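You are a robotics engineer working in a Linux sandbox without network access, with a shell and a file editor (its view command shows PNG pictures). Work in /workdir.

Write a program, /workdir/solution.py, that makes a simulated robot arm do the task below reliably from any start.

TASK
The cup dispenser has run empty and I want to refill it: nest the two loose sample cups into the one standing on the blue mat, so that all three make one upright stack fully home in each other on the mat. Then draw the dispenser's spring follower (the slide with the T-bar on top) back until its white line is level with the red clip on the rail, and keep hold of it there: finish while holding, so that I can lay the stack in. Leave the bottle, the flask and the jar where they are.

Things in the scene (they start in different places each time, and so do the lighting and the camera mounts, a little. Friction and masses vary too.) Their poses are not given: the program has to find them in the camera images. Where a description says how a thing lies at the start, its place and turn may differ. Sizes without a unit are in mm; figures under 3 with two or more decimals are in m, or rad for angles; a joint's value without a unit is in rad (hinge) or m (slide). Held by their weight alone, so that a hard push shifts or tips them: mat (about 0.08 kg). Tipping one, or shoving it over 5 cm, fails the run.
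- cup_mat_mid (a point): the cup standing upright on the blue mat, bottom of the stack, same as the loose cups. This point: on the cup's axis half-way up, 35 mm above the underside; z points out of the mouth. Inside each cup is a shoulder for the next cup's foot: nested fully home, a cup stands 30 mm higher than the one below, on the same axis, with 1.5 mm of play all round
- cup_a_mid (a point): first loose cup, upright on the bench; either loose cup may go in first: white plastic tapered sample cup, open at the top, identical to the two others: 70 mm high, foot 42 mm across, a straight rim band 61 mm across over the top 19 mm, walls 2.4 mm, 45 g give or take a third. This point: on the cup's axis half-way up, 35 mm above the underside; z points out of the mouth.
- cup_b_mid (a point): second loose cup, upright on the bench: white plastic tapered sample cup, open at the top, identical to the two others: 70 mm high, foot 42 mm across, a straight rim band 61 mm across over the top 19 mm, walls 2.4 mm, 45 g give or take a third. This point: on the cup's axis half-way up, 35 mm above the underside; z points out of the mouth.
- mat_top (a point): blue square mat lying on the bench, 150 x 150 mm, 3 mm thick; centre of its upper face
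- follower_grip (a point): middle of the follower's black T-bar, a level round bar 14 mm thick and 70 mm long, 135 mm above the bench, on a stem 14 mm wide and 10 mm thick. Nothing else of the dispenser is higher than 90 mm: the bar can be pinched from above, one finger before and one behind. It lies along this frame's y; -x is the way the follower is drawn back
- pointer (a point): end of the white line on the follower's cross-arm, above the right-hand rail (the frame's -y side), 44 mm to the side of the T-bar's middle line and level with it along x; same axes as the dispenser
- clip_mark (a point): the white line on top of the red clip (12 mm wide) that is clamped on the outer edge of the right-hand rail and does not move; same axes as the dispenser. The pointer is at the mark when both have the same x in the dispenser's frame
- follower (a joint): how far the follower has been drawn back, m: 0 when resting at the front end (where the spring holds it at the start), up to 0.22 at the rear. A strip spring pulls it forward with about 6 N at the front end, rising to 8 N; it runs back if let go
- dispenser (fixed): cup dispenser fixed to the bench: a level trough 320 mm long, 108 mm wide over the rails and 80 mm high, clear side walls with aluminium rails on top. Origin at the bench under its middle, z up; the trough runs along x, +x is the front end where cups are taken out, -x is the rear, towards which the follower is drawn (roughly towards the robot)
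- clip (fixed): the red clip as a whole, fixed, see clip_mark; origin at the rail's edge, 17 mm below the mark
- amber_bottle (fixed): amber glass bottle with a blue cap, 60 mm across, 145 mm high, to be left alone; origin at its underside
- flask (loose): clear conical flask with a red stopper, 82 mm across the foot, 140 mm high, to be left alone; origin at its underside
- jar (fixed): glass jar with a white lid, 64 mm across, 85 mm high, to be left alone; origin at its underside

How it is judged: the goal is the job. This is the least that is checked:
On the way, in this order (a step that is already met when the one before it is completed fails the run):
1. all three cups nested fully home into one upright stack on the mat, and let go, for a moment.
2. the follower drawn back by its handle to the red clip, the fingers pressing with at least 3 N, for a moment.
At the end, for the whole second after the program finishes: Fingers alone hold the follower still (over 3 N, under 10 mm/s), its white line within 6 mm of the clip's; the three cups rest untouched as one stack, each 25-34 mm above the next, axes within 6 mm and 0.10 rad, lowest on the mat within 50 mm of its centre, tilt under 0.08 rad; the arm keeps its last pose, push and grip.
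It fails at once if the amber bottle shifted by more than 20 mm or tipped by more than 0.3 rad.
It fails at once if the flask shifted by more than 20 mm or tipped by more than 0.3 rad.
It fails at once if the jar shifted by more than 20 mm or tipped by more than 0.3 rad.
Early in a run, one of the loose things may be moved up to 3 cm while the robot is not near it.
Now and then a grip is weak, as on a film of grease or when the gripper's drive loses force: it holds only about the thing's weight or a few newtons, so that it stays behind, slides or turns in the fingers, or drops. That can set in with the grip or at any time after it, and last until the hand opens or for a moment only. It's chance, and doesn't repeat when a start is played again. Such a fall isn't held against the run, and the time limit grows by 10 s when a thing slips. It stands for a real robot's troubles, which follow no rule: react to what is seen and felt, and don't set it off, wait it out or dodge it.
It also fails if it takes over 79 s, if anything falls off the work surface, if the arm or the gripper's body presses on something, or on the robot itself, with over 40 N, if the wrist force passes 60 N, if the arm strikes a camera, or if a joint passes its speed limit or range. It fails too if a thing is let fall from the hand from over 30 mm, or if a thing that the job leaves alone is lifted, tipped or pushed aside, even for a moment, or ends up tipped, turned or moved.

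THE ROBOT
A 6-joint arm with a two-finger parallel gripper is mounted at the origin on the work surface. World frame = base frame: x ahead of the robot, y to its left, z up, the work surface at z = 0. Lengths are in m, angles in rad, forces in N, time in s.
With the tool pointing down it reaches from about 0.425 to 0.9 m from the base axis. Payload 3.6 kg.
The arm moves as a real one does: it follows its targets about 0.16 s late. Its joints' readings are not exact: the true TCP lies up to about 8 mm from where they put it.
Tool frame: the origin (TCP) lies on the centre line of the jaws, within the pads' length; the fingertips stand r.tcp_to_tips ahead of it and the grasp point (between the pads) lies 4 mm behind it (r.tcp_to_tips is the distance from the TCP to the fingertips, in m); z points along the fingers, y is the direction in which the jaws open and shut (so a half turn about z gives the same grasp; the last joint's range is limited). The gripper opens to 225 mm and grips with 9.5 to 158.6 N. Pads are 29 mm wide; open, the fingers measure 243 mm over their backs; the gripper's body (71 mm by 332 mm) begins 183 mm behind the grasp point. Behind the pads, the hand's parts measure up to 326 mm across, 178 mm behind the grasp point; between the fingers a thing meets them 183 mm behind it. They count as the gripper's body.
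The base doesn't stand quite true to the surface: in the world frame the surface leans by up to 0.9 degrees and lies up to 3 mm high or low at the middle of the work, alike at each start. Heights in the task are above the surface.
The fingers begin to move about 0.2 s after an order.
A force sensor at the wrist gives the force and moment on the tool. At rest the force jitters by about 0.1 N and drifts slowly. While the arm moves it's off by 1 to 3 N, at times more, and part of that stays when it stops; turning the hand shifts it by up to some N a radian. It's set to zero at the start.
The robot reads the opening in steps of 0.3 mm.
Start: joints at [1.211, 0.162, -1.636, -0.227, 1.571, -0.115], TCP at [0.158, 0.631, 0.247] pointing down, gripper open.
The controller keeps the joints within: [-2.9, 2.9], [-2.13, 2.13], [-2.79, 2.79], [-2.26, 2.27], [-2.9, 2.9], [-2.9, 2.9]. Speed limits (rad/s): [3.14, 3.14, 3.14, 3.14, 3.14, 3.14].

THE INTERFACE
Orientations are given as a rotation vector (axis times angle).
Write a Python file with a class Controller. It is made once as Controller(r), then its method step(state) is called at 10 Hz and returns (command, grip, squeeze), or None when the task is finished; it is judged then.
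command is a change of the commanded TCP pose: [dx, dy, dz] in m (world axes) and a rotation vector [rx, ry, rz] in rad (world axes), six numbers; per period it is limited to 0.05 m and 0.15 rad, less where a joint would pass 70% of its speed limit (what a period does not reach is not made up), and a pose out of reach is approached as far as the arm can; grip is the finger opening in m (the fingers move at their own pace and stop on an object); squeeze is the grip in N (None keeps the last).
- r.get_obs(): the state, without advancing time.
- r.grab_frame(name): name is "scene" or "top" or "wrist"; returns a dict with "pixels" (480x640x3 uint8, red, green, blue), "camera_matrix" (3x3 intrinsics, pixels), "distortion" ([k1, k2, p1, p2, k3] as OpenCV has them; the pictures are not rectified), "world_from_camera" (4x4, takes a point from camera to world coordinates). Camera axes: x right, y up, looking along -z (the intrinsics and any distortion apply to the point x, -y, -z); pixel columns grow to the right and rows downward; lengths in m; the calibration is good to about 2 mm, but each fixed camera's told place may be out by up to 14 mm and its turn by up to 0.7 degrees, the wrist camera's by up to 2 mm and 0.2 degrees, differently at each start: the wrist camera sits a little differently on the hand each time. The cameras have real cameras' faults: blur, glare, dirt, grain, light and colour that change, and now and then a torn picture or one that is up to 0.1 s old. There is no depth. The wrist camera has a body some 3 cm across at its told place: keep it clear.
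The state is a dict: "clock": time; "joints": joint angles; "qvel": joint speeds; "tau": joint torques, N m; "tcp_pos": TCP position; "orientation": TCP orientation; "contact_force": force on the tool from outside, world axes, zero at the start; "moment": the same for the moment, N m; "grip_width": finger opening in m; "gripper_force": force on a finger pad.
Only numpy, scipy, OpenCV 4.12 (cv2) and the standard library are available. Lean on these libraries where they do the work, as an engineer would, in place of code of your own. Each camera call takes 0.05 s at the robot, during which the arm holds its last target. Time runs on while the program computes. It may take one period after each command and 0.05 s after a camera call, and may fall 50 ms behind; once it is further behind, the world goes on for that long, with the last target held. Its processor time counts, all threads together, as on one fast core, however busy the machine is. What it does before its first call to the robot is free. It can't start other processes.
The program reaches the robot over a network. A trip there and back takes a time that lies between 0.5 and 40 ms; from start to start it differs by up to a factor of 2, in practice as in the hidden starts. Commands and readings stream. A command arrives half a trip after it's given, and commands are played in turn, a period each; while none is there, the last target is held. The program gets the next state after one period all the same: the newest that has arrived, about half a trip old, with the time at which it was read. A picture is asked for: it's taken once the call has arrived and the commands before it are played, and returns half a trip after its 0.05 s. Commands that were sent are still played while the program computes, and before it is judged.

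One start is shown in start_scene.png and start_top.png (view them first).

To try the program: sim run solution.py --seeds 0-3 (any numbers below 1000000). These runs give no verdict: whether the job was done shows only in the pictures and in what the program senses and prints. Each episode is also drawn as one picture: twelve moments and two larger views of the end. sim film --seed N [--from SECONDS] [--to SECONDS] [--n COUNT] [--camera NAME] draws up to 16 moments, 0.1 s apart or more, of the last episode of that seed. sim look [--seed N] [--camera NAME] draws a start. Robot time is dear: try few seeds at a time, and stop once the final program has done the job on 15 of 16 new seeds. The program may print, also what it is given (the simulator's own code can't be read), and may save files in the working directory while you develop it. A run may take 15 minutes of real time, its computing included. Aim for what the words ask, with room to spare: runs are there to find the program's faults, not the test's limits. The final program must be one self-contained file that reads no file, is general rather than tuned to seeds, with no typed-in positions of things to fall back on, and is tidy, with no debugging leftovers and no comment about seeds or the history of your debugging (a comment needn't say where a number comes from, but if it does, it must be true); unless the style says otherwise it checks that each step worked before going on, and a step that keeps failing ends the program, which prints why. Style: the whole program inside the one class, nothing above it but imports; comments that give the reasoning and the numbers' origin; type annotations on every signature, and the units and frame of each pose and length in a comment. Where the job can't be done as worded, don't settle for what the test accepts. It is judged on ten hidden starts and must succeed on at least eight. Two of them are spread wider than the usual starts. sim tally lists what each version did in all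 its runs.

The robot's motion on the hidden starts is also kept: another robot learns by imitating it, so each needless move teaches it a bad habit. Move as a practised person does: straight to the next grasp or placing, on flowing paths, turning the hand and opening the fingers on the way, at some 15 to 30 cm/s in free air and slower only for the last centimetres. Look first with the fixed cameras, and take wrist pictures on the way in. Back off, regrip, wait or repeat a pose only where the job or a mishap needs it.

View /workdir/start_scene.png

View /workdir/start_top.png

```bash
cd /workdir; ls -la; sim --help; sim run --help; sim look --help; sim film --help; nproc; python3 -V
```

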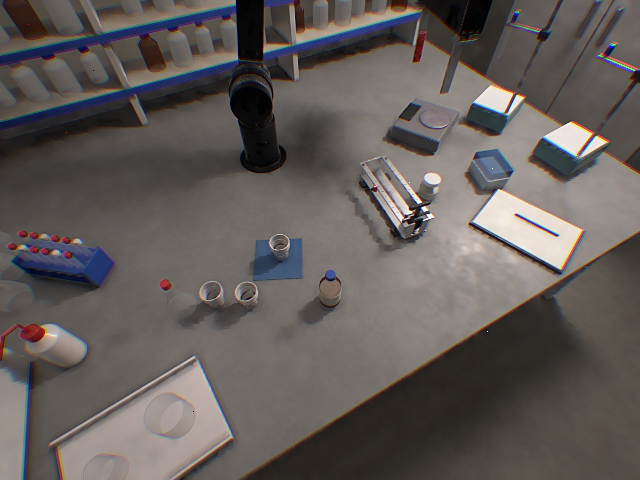

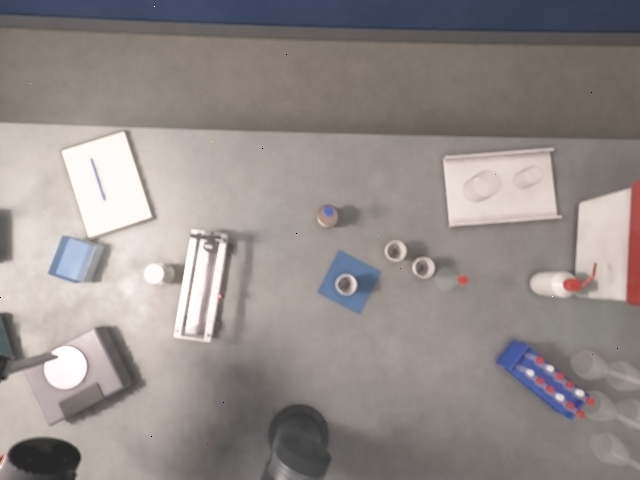

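```text
total 644
drwxr-xr-x  3 agent agent   4096 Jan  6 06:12 .
drwxr-xr-x 23 root  root    4096 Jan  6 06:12 ..
drwxr-xr-x  2 agent agent   4096 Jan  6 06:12 pics
-rw-r--r--  1 agent agent 369784 Jan  1  1970 start_scene.png
-rw-r--r--  1 agent agent 270492 Jan  1  1970 start_top.png
usage: sim [-h] {run,look,film,tally} ...

positional arguments:
  {run,look,film,tally}

options:
  -h, --help            show this help message and exit
usage: sim run [-h] [--seeds SEEDS] [--film] program

positional arguments:
  program

options:
  -h, --help     show this help message and exit
  --seeds SEEDS
  --film
usage: sim look [-h] [--seed SEED] [--camera CAMERA]

options:
  -h, --help       show this help message and exit
  --seed SEED
  --camera CAMERA
usage: sim film [-h] [--seed SEED] [--from START] [--to STOP] [--n N]
                [--camera CAMERA]

options:
  -h, --help       show this help message and exit
  --seed SEED
  --from START
  --to STOP
  --n N
  --camera CAMERA
4
Python 3.13.15
```

```bash
cd /workdir; for s in 1 2 3; do sim look --seed $s; done; sim look --seed 1 --camera wrist;  sim look --seed 1 --camera top; ls pics; python3 -c "import cv2,scipy,numpy;print(cv2.__version__,scipy.__version__,numpy.__version__)"; python3 -c "import matplotlib"; sim tally
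```

```text
picture: /workdir/pics/look_1.png
picture: /workdir/pics/look_2.png
picture: /workdir/pics/look_3.png
picture: /workdir/pics/look_4.png
picture: /workdir/pics/look_5.png
look_1.png
look_2.png
look_3.png
look_4.png
look_5.png
4.12.0 1.16.1 2.3.5
no runs yet
Traceback (most recent call last):
  File "<string>", line 1, in <module>
    import matplotlib
ModuleNotFoundError: No module named 'matplotlib'
```

View /workdir/pics/look_1.png

View /workdir/pics/look_2.png

View /workdir/pics/look_4.png

View /workdir/pics/look_5.png

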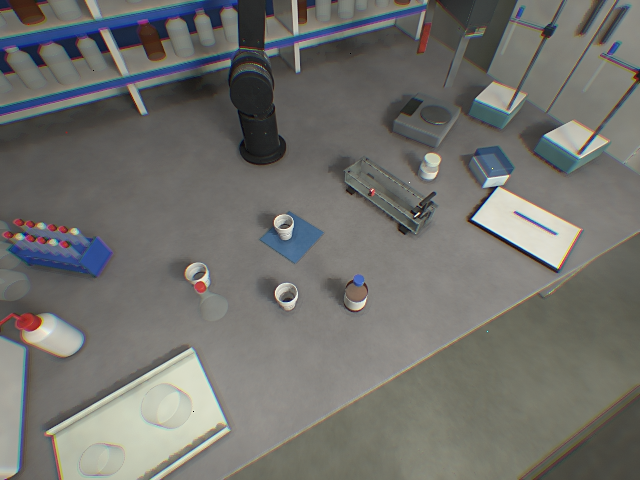

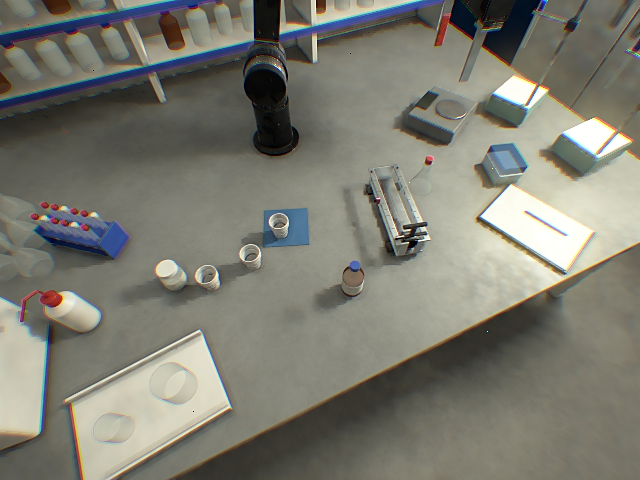

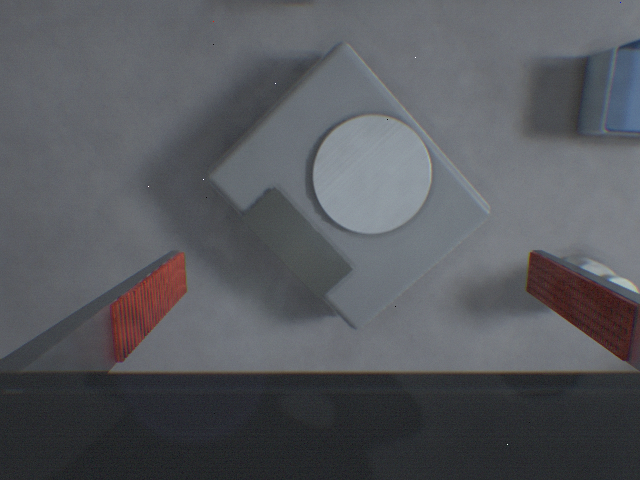

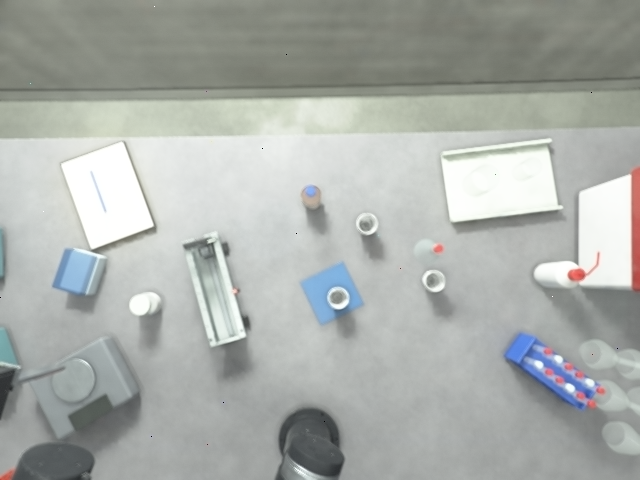

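```bash
cd /workdir; mkdir -p data dev; cat > dev/grab.py <<'E'
import numpy as np, pickle, time, os
class Controller:
    def __init__(s, r):
        s.r=r
    def step(s, st):
        d={'state':st,'tips':s.r.tcp_to_tips}
        for n in ('top','scene','wrist'):
            d[n]=[s.r.grab_frame(n) for _ in range(2)]
        fn='/workdir/data/g_%d.pkl'%time.time_ns()
        pickle.dump(d,open(fn,'wb'))
        print(fn, s.r.tcp_to_tips, [a for a in dir(s.r) if a[0]!='_'])
        return None
E
time sim run dev/grab.py --seeds 0-11; ls data
```

```text
seed 0: ran (1.67 s)
  peaks (forces smoothed over 0.04 s; joint_speed as a share of its limit): {'wrist_N': 0.3, 'joint_speed': 0.0}
  printed:
    /workdir/data/g_1799216041566479284.pkl 0.008 ['Unreachable', 'get_obs', 'grab_frame', 'tcp_to_tips']
seed 1: ran (1.68 s)
  peaks (forces smoothed over 0.04 s; joint_speed as a share of its limit): {'wrist_N': 0.3, 'joint_speed': 0.0}
  printed:
    /workdir/data/g_1799216038903094291.pkl 0.008 ['Unreachable', 'get_obs', 'grab_frame', 'tcp_to_tips']
seed 2: ran (1.65 s)
  peaks (forces smoothed over 0.04 s; joint_speed as a share of its limit): {'wrist_N': 0.3, 'joint_speed': 0.0}
  printed:
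    /workdir/data/g_1799216039313626531.pkl 0.008 ['Unreachable', 'get_obs', 'grab_frame', 'tcp_to_tips']
seed 3: ran (1.67 s)
  peaks (forces smoothed over 0.04 s; joint_speed as a share of its limit): {'wrist_N': 0.3, 'joint_speed': 0.0}
  printed:
    /workdir/data/g_1799216038437056356.pkl 0.008 ['Unreachable', 'get_obs', 'grab_frame', 'tcp_to_tips']
seed 4: ran (1.68 s)
  peaks (forces smoothed over 0.04 s; joint_speed as a share of its limit): {'wrist_N': 0.3, 'joint_speed': 0.0}
  printed:
    /workdir/data/g_1799216057154506207.pkl 0.008 ['Unreachable', 'get_obs', 'grab_frame', 'tcp_to_tips']
seed 5: ran (1.66 s)
  peaks (forces smoothed over 0.04 s; joint_speed as a share of its limit): {'wrist_N': 0.3, 'joint_speed': 0.0}
  printed:
    /workdir/data/g_1799216057793177631.pkl 0.008 ['Unreachable', 'get_obs', 'grab_frame', 'tcp_to_tips']
seed 6: ran (1.66 s)
  peaks (forces smoothed over 0.04 s; joint_speed as a share of its limit): {'wrist_N': 0.3, 'joint_speed': 0.0}
  printed:
    /workdir/data/g_1799216058058517174.pkl 0.008 ['Unreachable', 'get_obs', 'grab_frame', 'tcp_to_tips']
seed 7: ran (1.65 s)
  peaks (forces smoothed over 0.04 s; joint_speed as a share of its limit): {'wrist_N': 0.3, 'joint_speed': 0.0}
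  printed:
    /workdir/data/g_1799216058795006547.pkl 0.008 ['Unreachable', 'get_obs', 'grab_frame', 'tcp_to_tips']
seed 8: ran (1.67 s)
  peaks (forces smoothed over 0.04 s; joint_speed as a share of its limit): {'wrist_N': 0.3, 'joint_speed': 0.0}
  printed:
    /workdir/data/g_1799216076842773749.pkl 0.008 ['Unreachable', 'get_obs', 'grab_frame', 'tcp_to_tips']
seed 9: ran (1.69 s)
  peaks (forces smoothed over 0.04 s; joint_speed as a share of its limit): {'wrist_N': 0.3, 'joint_speed': 0.0}
  printed:
    /workdir/data/g_1799216074717776339.pkl 0.008 ['Unreachable', 'get_obs', 'grab_frame', 'tcp_to_tips']
seed 10: ran (1.67 s)
  peaks (forces smoothed over 0.04 s; joint_speed as a share of its limit): {'wrist_N': 0.3, 'joint_speed': 0.0}
  printed:
    /workdir/data/g_1799216075732208876.pkl 0.008 ['Unreachable', 'get_obs', 'grab_frame', 'tcp_to_tips']
seed 11: ran (1.65 s)
  peaks (forces smoothed over 0.04 s; joint_speed as a share of its limit): {'wrist_N': 0.3, 'joint_speed': 0.0}
  printed:
    /workdir/data/g_1799216077382257554.pkl 0.008 ['Unreachable', 'get_obs', 'grab_frame', 'tcp_to_tips']
12 run
g_1799216038437056356.pkl
g_1799216038903094291.pkl
g_1799216039313626531.pkl
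g_1799216041566479284.pkl
g_1799216057154506207.pkl
g_1799216057793177631.pkl
g_1799216058058517174.pkl
g_1799216058795006547.pkl
g_1799216074717776339.pkl
g_1799216075732208876.pkl
g_1799216076842773749.pkl
g_1799216077382257554.pkl

real	0m55.068s
user	0m0.081s
sys	0m0.016s
```

```bash
cd /workdir/data; i=0; for t in 041566479284 038903094291 039313626531 038437056356 057154506207 057793177631 058058517174 058795006547 076842773749 074717776339 075732208876 077382257554; do mv g_1799216$t.pkl s$i.pkl; i=$((i+1)); done
cd ..; cat > dev/show.py <<'E'
import pickle, numpy as np, cv2
np.set_printoptions(precision=4,suppress=True,linewidth=150)
from scipy.spatial.transform import Rotation as R
tops=[];sc=[]
for i in range(12):
    d=pickle.load(open(f'data/s{i}.pkl','rb'))
    if i<3:
        print(d['state'])
        for n in ('top','scene','wrist'):
            f=d[n][0]; print(n,f.keys(),f['camera_matrix'],f['distortion'],f['world_from_camera'],sep='\n')
        T=np.eye(4);T[:3,:3]=R.from_rotvec(d['state']['orientation']).as_matrix();T[:3,3]=d['state']['tcp_pos']
        print(T);print(np.linalg.inv(T)@d['wrist'][0]['world_from_camera'])
    tops.append(cv2.resize(d['top'][0]['pixels'][150:400,100:520,::-1],None,fx=1.5,fy=1.5,interpolation=cv2.INTER_CUBIC))
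    sc.append(cv2.resize(d['scene'][0]['pixels'][120:370,100:520,::-1],None,fx=1.5,fy=1.5,interpolation=cv2.INTER_CUBIC))
for n,l in(('tops',tops),('scenes',sc)):
    cv2.imwrite(f'pics/{n}.png',np.vstack([np.hstack(l[k:k+3]) for k in range(0,12,3)]))
E
python3 dev/show.py
```

View /workdir/pics/tops.png

View /workdir/pics/scenes.png

```text
{'clock': 0.0, 'joints': array([ 1.2107,  0.1618, -1.6363, -0.2264,  1.5708, -0.1153]), 'qvel': array([ 0.0008, -0.0006, -0.0016, -0.0003, -0.0012, -0.    ]), 'tau': array([  0.7125, -59.7101,  40.8091, -11.1442,   0.0169,   0.0232]), 'tcp_pos': array([0.1574, 0.6304, 0.246 ]), 'orientation': array([ 2.4757,  1.9333, -0.0012]), 'contact_force': array([0., 0., 0.]), 'moment': array([-0.0001, -0.001 ,  0.0006]), 'gripper_force': 0.0, 'grip_width': 0.22479600000000002}
top
dict_keys(['pixels', 'camera_matrix', 'distortion', 'world_from_camera'])
[[399.1   0.  322.9]
 [  0.  399.1 250.5]
 [  0.    0.    1. ]]
[0.0277 0.     0.     0.     0.    ]
[[-0.0131  0.9972 -0.0732  0.4831]
 [-0.9999 -0.0126  0.0065 -0.0517]
 [ 0.0055  0.0732  0.9973  1.2443]
 [ 0.      0.      0.      1.    ]]
scene
dict_keys(['pixels', 'camera_matrix', 'distortion', 'world_from_camera'])
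[[336.7111   0.     319.5   ]
 [  0.     336.7111 239.5   ]
 [  0.       0.       1.    ]]
[ 0.003  -0.0001  0.      0.      0.    ]
[[ 0.4292 -0.7623  0.4845  1.0279]
 [ 0.9032  0.3577 -0.2374 -0.28  ]
 [ 0.0077  0.5395  0.842   0.9417]
 [ 0.      0.      0.      1.    ]]
wrist
dict_keys(['pixels', 'camera_matrix', 'distortion', 'world_from_camera'])
[[460.33   0.   321.54]
 [  0.   460.23 236.64]
 [  0.     0.     1.  ]]
[ 0.007  -0.0472 -0.0008  0.0008  0.0321]
[[ 0.97    0.2384  0.0486  0.1542]
 [-0.2433  0.9504  0.1937  0.7156]
 [ 0.     -0.1996  0.9799  0.5321]
 [ 0.      0.      0.      1.    ]]
[[ 0.2424  0.9702 -0.0003  0.1574]
 [ 0.9702 -0.2424 -0.0009  0.6304]
 [-0.0009 -0.0001 -1.      0.246 ]
 [ 0.      0.      0.      1.    ]]
[[-0.0009  0.98    0.1988  0.0816]
 [ 1.      0.0009  0.0001 -0.0238]
 [-0.0001  0.1988 -0.98   -0.2862]
 [ 0.      0.      0.      1.    ]]
{'clock': 0.0, 'joints': array([ 1.2107,  0.1618, -1.6363, -0.2264,  1.5708, -0.1153]), 'qvel': array([-0.0005,  0.0004, -0.0014,  0.0004,  0.0024,  0.0016]), 'tau': array([  0.7251, -59.7864,  40.8379, -11.1356,   0.0812,   0.0541]), 'tcp_pos': array([0.1574, 0.6304, 0.246 ]), 'orientation': array([ 2.4757,  1.9333, -0.0012]), 'contact_force': array([0., 0., 0.]), 'moment': array([0.0121, 0.0081, 0.0046]), 'gripper_force': 0.0, 'grip_width': 0.22479600000000002}
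top
dict_keys(['pixels', 'camera_matrix', 'distortion', 'world_from_camera'])
[[399.1   0.  322.9]
 [  0.  399.1 250.5]
 [  0.    0.    1. ]]
[0.0277 0.     0.     0.     0.    ]
[[-0.0198  0.9963 -0.0838  0.4556]
 [-0.9998 -0.02   -0.0018 -0.038 ]
 [-0.0035  0.0838  0.9965  1.2587]
 [ 0.      0.      0.      1.    ]]
scene
dict_keys(['pixels', 'camera_matrix', 'distortion', 'world_from_camera'])
[[336.7111   0.     319.5   ]
 [  0.     336.7111 239.5   ]
 [  0.       0.       1.    ]]
[ 0.003  -0.0001  0.      0.      0.    ]
[[ 0.4652 -0.7354  0.4927  1.0347]
 [ 0.8851  0.3788 -0.2703 -0.2993]
 [ 0.0121  0.5619  0.8271  0.8959]
 [ 0.      0.      0.      1.    ]]
wrist
dict_keys(['pixels', 'camera_matrix', 'distortion', 'world_from_camera'])
[[460.33   0.   321.54]
 [  0.   460.23 236.64]
 [  0.     0.     1.  ]]
[ 0.007  -0.0472 -0.0008  0.0008  0.0321]
[[ 0.97    0.2384  0.0486  0.1542]
 [-0.2433  0.9504  0.1937  0.7156]
 [ 0.     -0.1997  0.9799  0.5321]
 [ 0.      0.      0.      1.    ]]
[[ 0.2424  0.9702 -0.0003  0.1574]
 [ 0.9702 -0.2424 -0.0009  0.6304]
 [-0.0009 -0.0001 -1.      0.246 ]
 [ 0.      0.      0.      1.    ]]
[[-0.0009  0.9801  0.1987  0.0816]
 [ 1.      0.0009  0.0001 -0.0238]
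 [-0.0001  0.1987 -0.9801 -0.2862]
 [ 0.      0.      0.      1.    ]]
{'clock': 0.0, 'joints': array([ 1.2107,  0.1618, -1.6363, -0.2264,  1.5708, -0.1153]), 'qvel': array([-0.0007, -0.0008,  0.0014,  0.0011,  0.0015, -0.0014]), 'tau': array([  0.7127, -59.8377,  40.8068, -11.1454,   0.0222,  -0.0419]), 'tcp_pos': array([0.1574, 0.6304, 0.246 ]), 'orientation': array([ 2.4757,  1.9333, -0.0012]), 'contact_force': array([0., 0., 0.]), 'moment': array([-0.0002,  0.0018,  0.0013]), 'gripper_force': 0.0, 'grip_width': 0.22479600000000002}
top
dict_keys(['pixels', 'camera_matrix', 'distortion', 'world_from_camera'])
[[399.1   0.  322.9]
 [  0.  399.1 250.5]
 [  0.    0.    1. ]]
[0.0277 0.     0.     0.     0.    ]
[[ 0.013   0.9965 -0.0826  0.4738]
 [-0.9995  0.0152  0.0267 -0.0248]
 [ 0.0279  0.0822  0.9962  1.2731]
 [ 0.      0.      0.      1.    ]]
scene
dict_keys(['pixels', 'camera_matrix', 'distortion', 'world_from_camera'])
[[336.7111   0.     319.5   ]
 [  0.     336.7111 239.5   ]
 [  0.       0.       1.    ]]
[ 0.003  -0.0001  0.      0.      0.    ]
[[ 0.4139 -0.7661  0.4917  1.0449]
 [ 0.9103  0.3509 -0.2194 -0.2675]
 [-0.0044  0.5384  0.8427  0.9197]
 [ 0.      0.      0.      1.    ]]
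wrist
dict_keys(['pixels', 'camera_matrix', 'distortion', 'world_from_camera'])
[[460.33   0.   321.54]
 [  0.   460.23 236.64]
 [  0.     0.     1.  ]]
[ 0.007  -0.0472 -0.0008  0.0008  0.0321]
[[ 0.97    0.2384  0.0486  0.1542]
 [-0.2433  0.9504  0.1937  0.7156]
 [ 0.     -0.1996  0.9799  0.5321]
 [ 0.      0.      0.      1.    ]]
[[ 0.2424  0.9702 -0.0003  0.1574]
 [ 0.9702 -0.2424 -0.0009  0.6304]
 [-0.0009 -0.0001 -1.      0.246 ]
 [ 0.      0.      0.      1.    ]]
[[-0.0009  0.9801  0.1987  0.0816]
 [ 1.      0.0009  0.0001 -0.0238]
 [-0.0001  0.1987 -0.9801 -0.2862]
 [ 0.      0.      0.      1.    ]]
```

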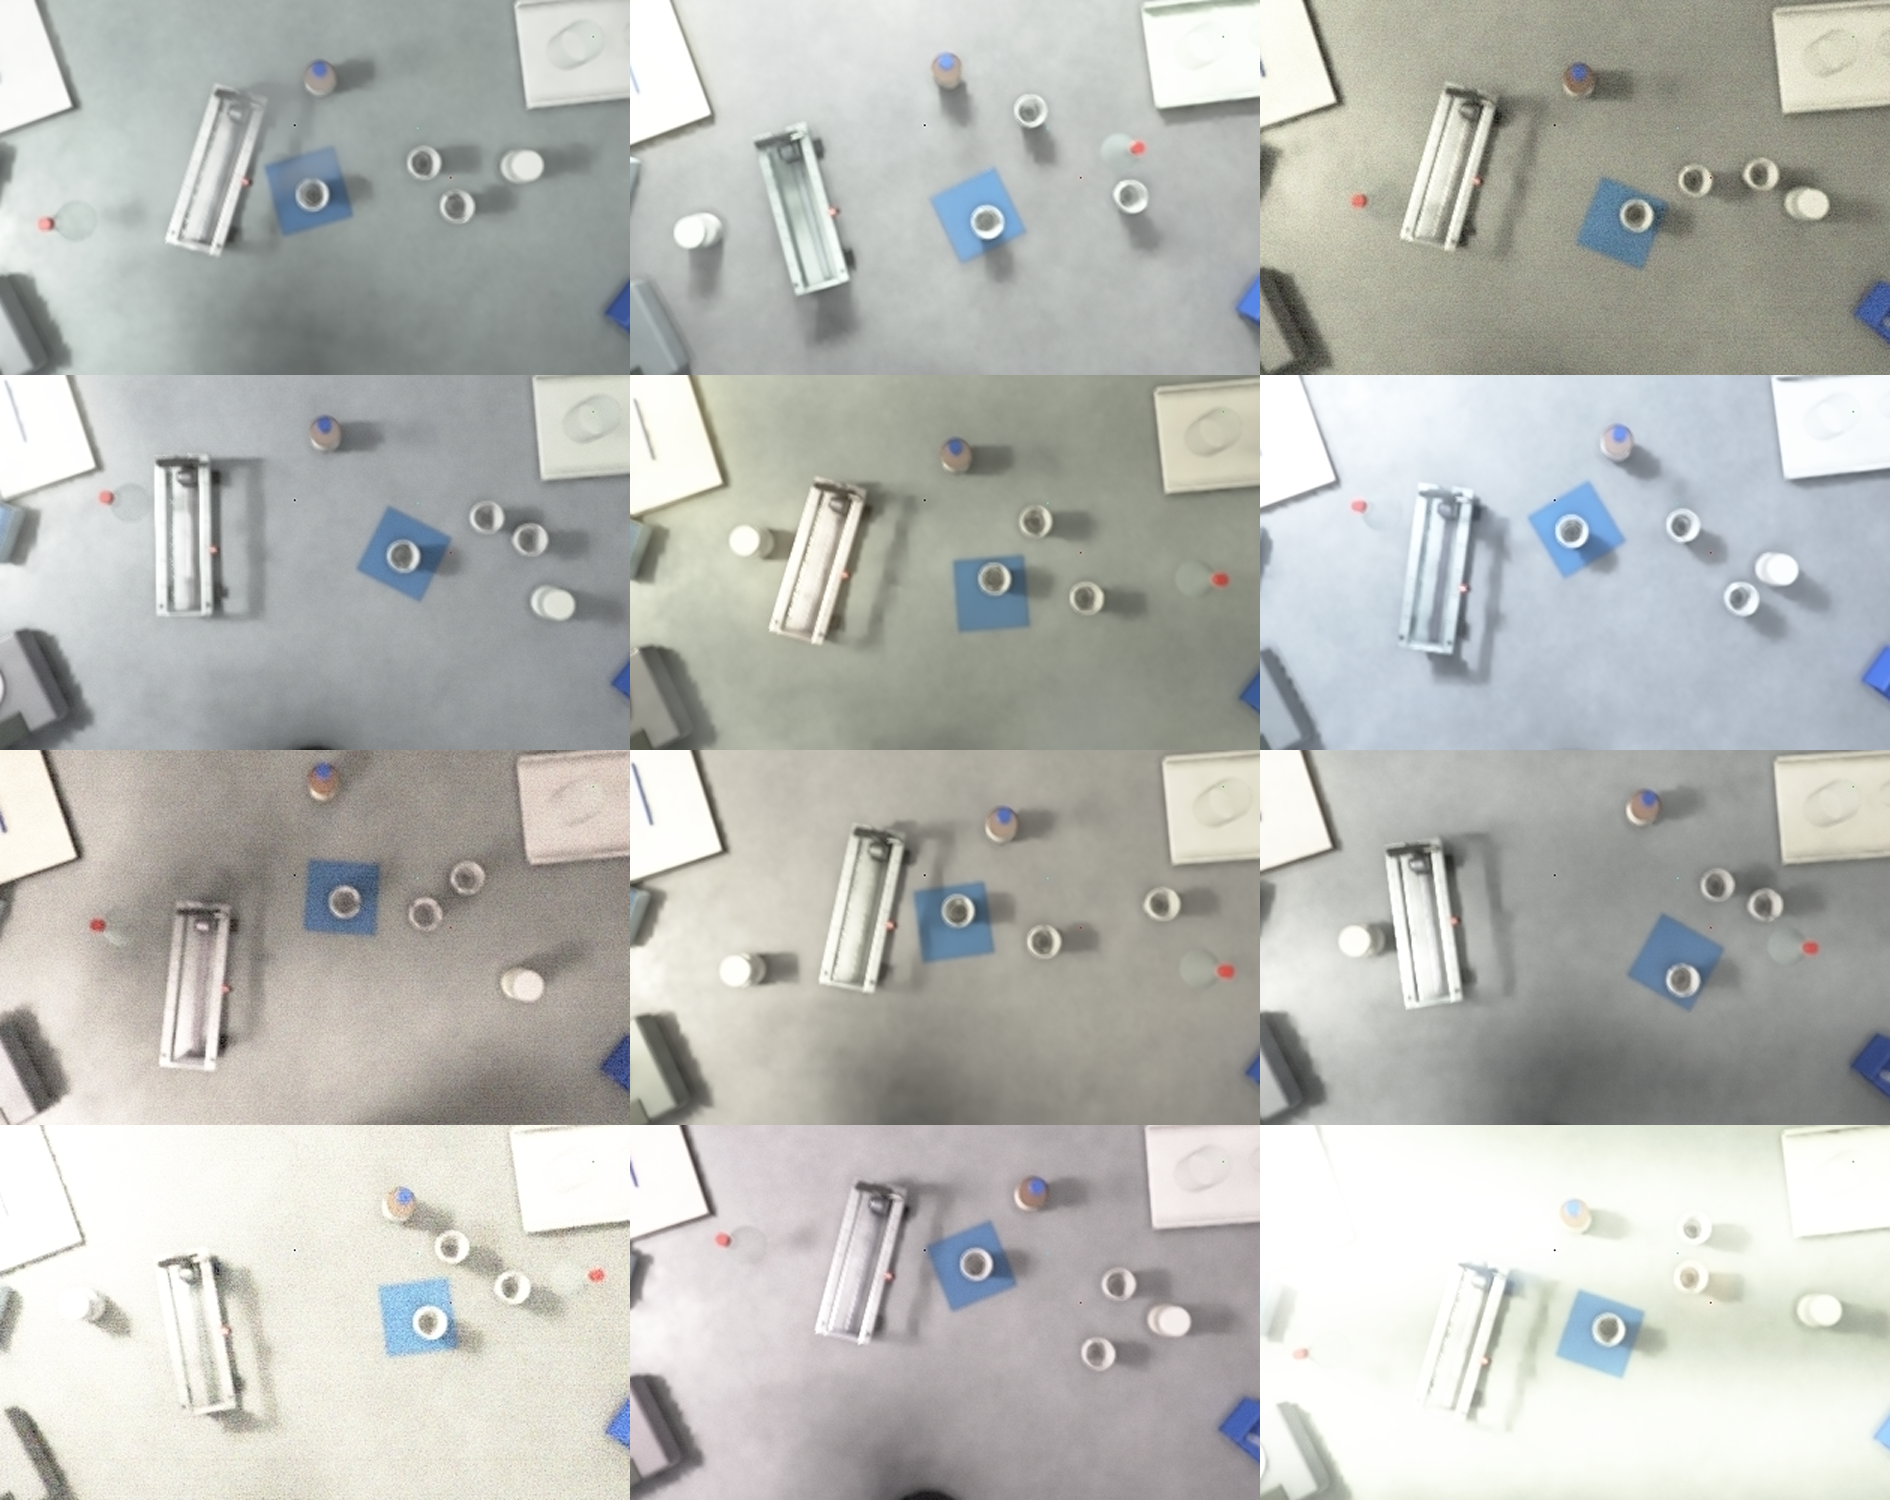

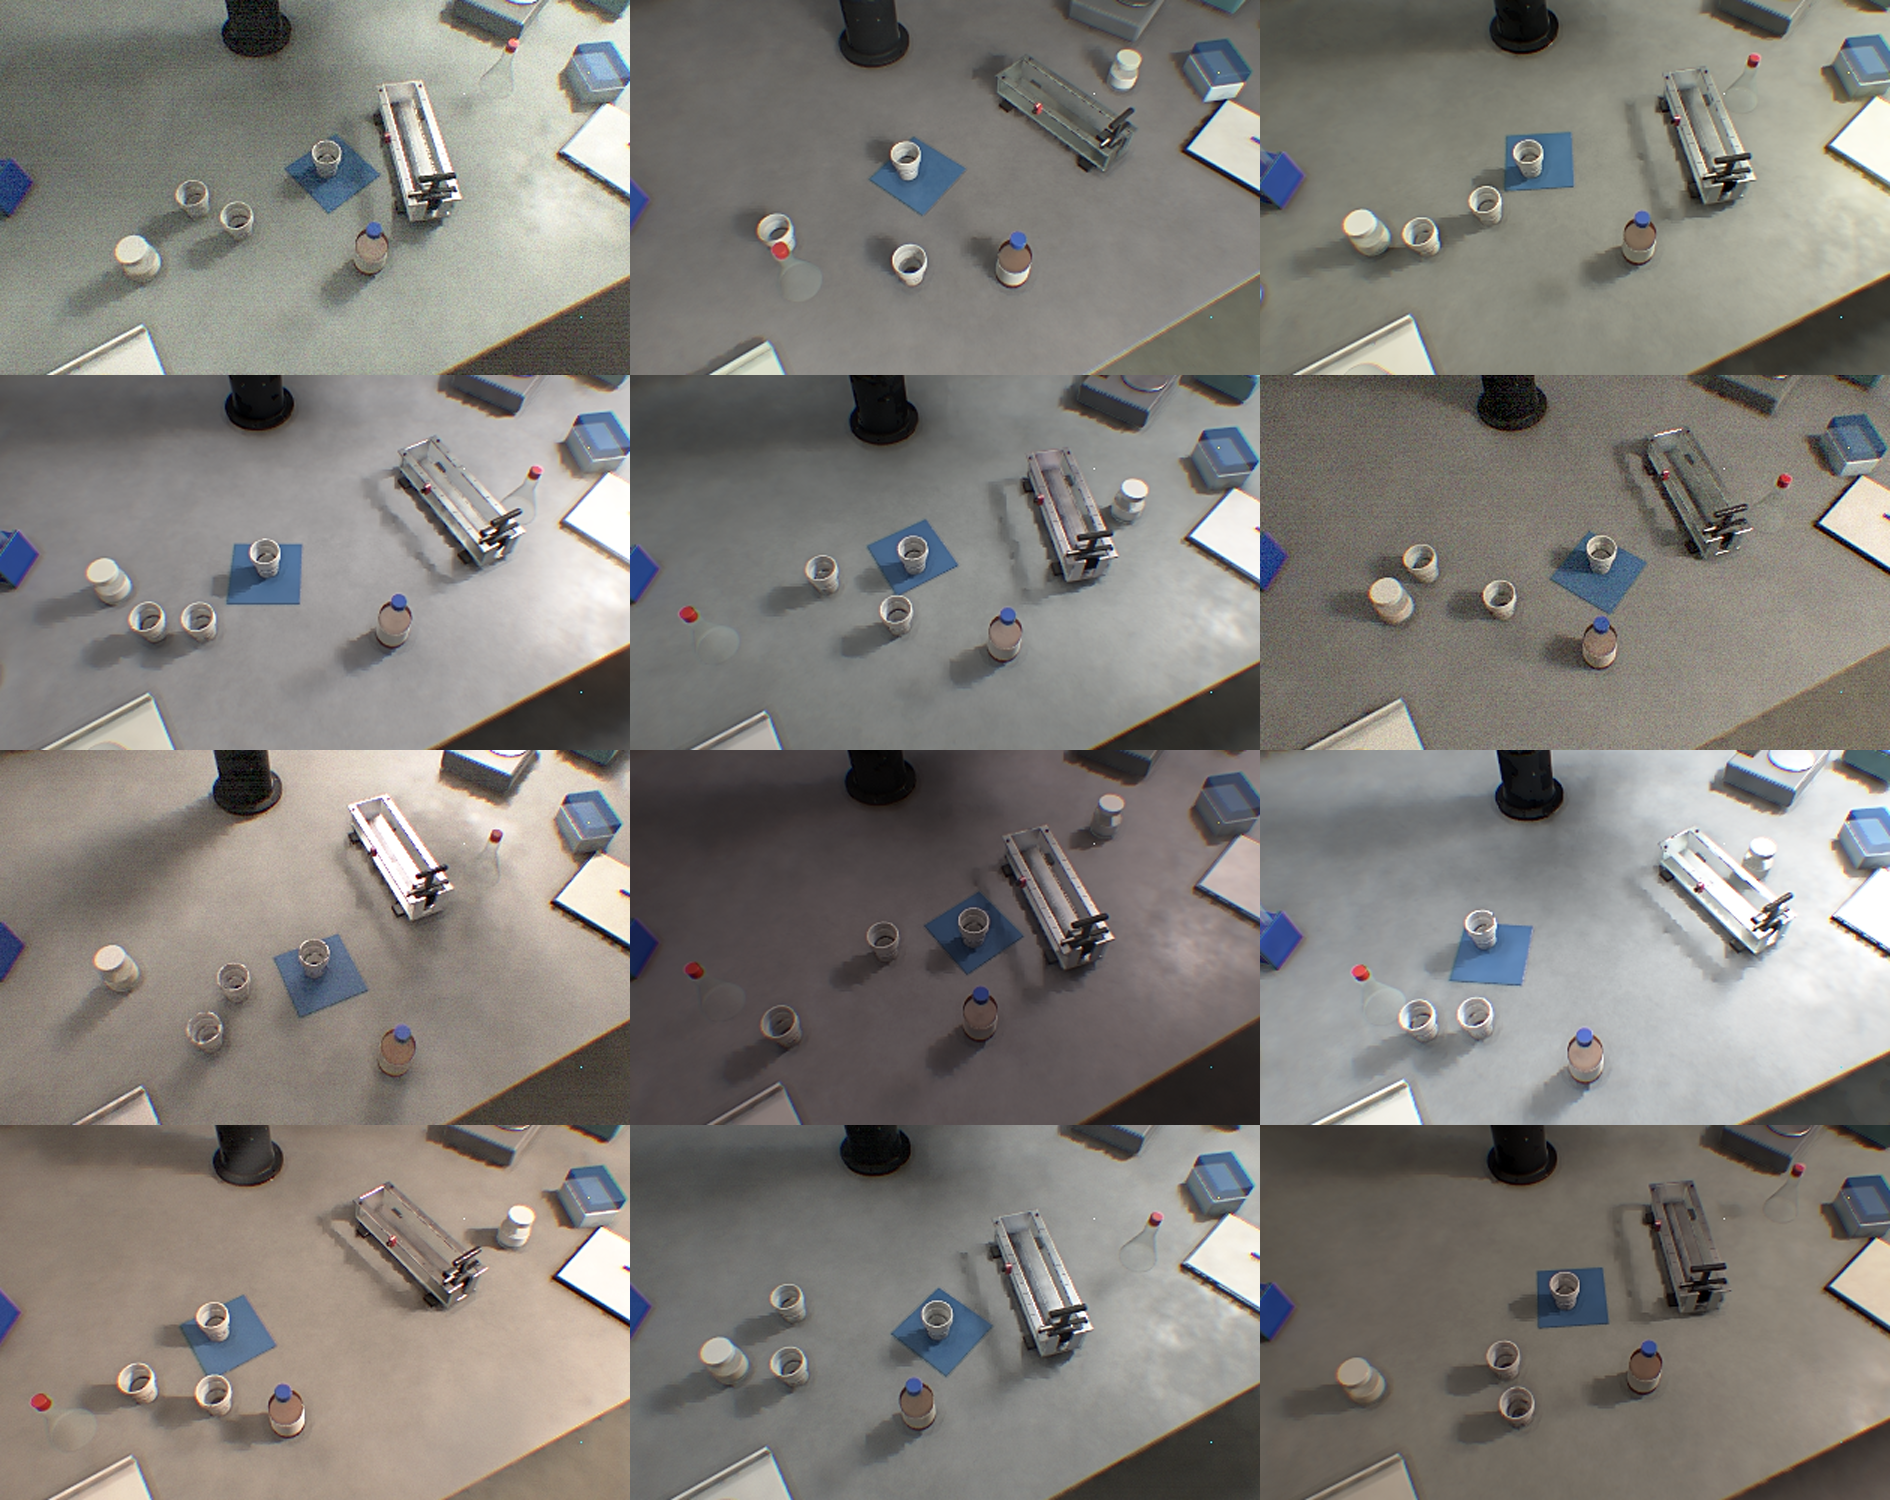

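```bash
cd /workdir; cat > dev/util.py <<'E'
import pickle, numpy as np, cv2
np.set_printoptions(precision=4,suppress=True,linewidth=170)
def load(i): return pickle.load(open(f'/workdir/data/s{i}.pkl','rb'))
def proj(f,P):
    T=f['world_from_camera']; c=(P-T[:3,3])@T[:3,:3]
    x=c[...,0]/-c[...,2]; y=c[...,1]/c[...,2]
    k1,k2,p1,p2,k3=f['distortion']; r=x*x+y*y; g=1+r*(k1+r*(k2+r*k3)); K=f['camera_matrix']
    return np.stack([K[0,0]*(x*g+2*p1*x*y+p2*(r+2*x*x))+K[0,2],K[1,1]*(y*g+p1*(r+2*y*y)+2*p2*x*y)+K[1,2]],-1)
def ortho(f,z,x0,x1,y0,y1,res):
    X,Y=np.meshgrid(np.arange(x1,x0,-res),np.arange(y1,y0,-res),indexing='ij')
    uv=proj(f,np.stack([X,Y,np.full_like(X,z)],-1)).astype(np.float32)
    return cv2.remap(f['pixels'],uv,None,cv2.INTER_CUBIC)
def tile(l,n):
    l=list(l)
    while len(l)%n: l.append(np.zeros_like(l[0]))
    return np.vstack([np.hstack(l[k:k+n]) for k in range(0,len(l),n)])
E
cat > dev/o.py <<'E'
from util import *
l=[]
for i in (0,5,9,11):
    d=load(i)
    for n in('top','scene'): l.append(ortho(d[n][0],0.075,0.3,0.8,-0.5,0.5,0.001)[...,::-1])
cv2.imwrite('pics/o.png',tile(l,2))
E
python3 dev/o.py
```

View /workdir/pics/o.png

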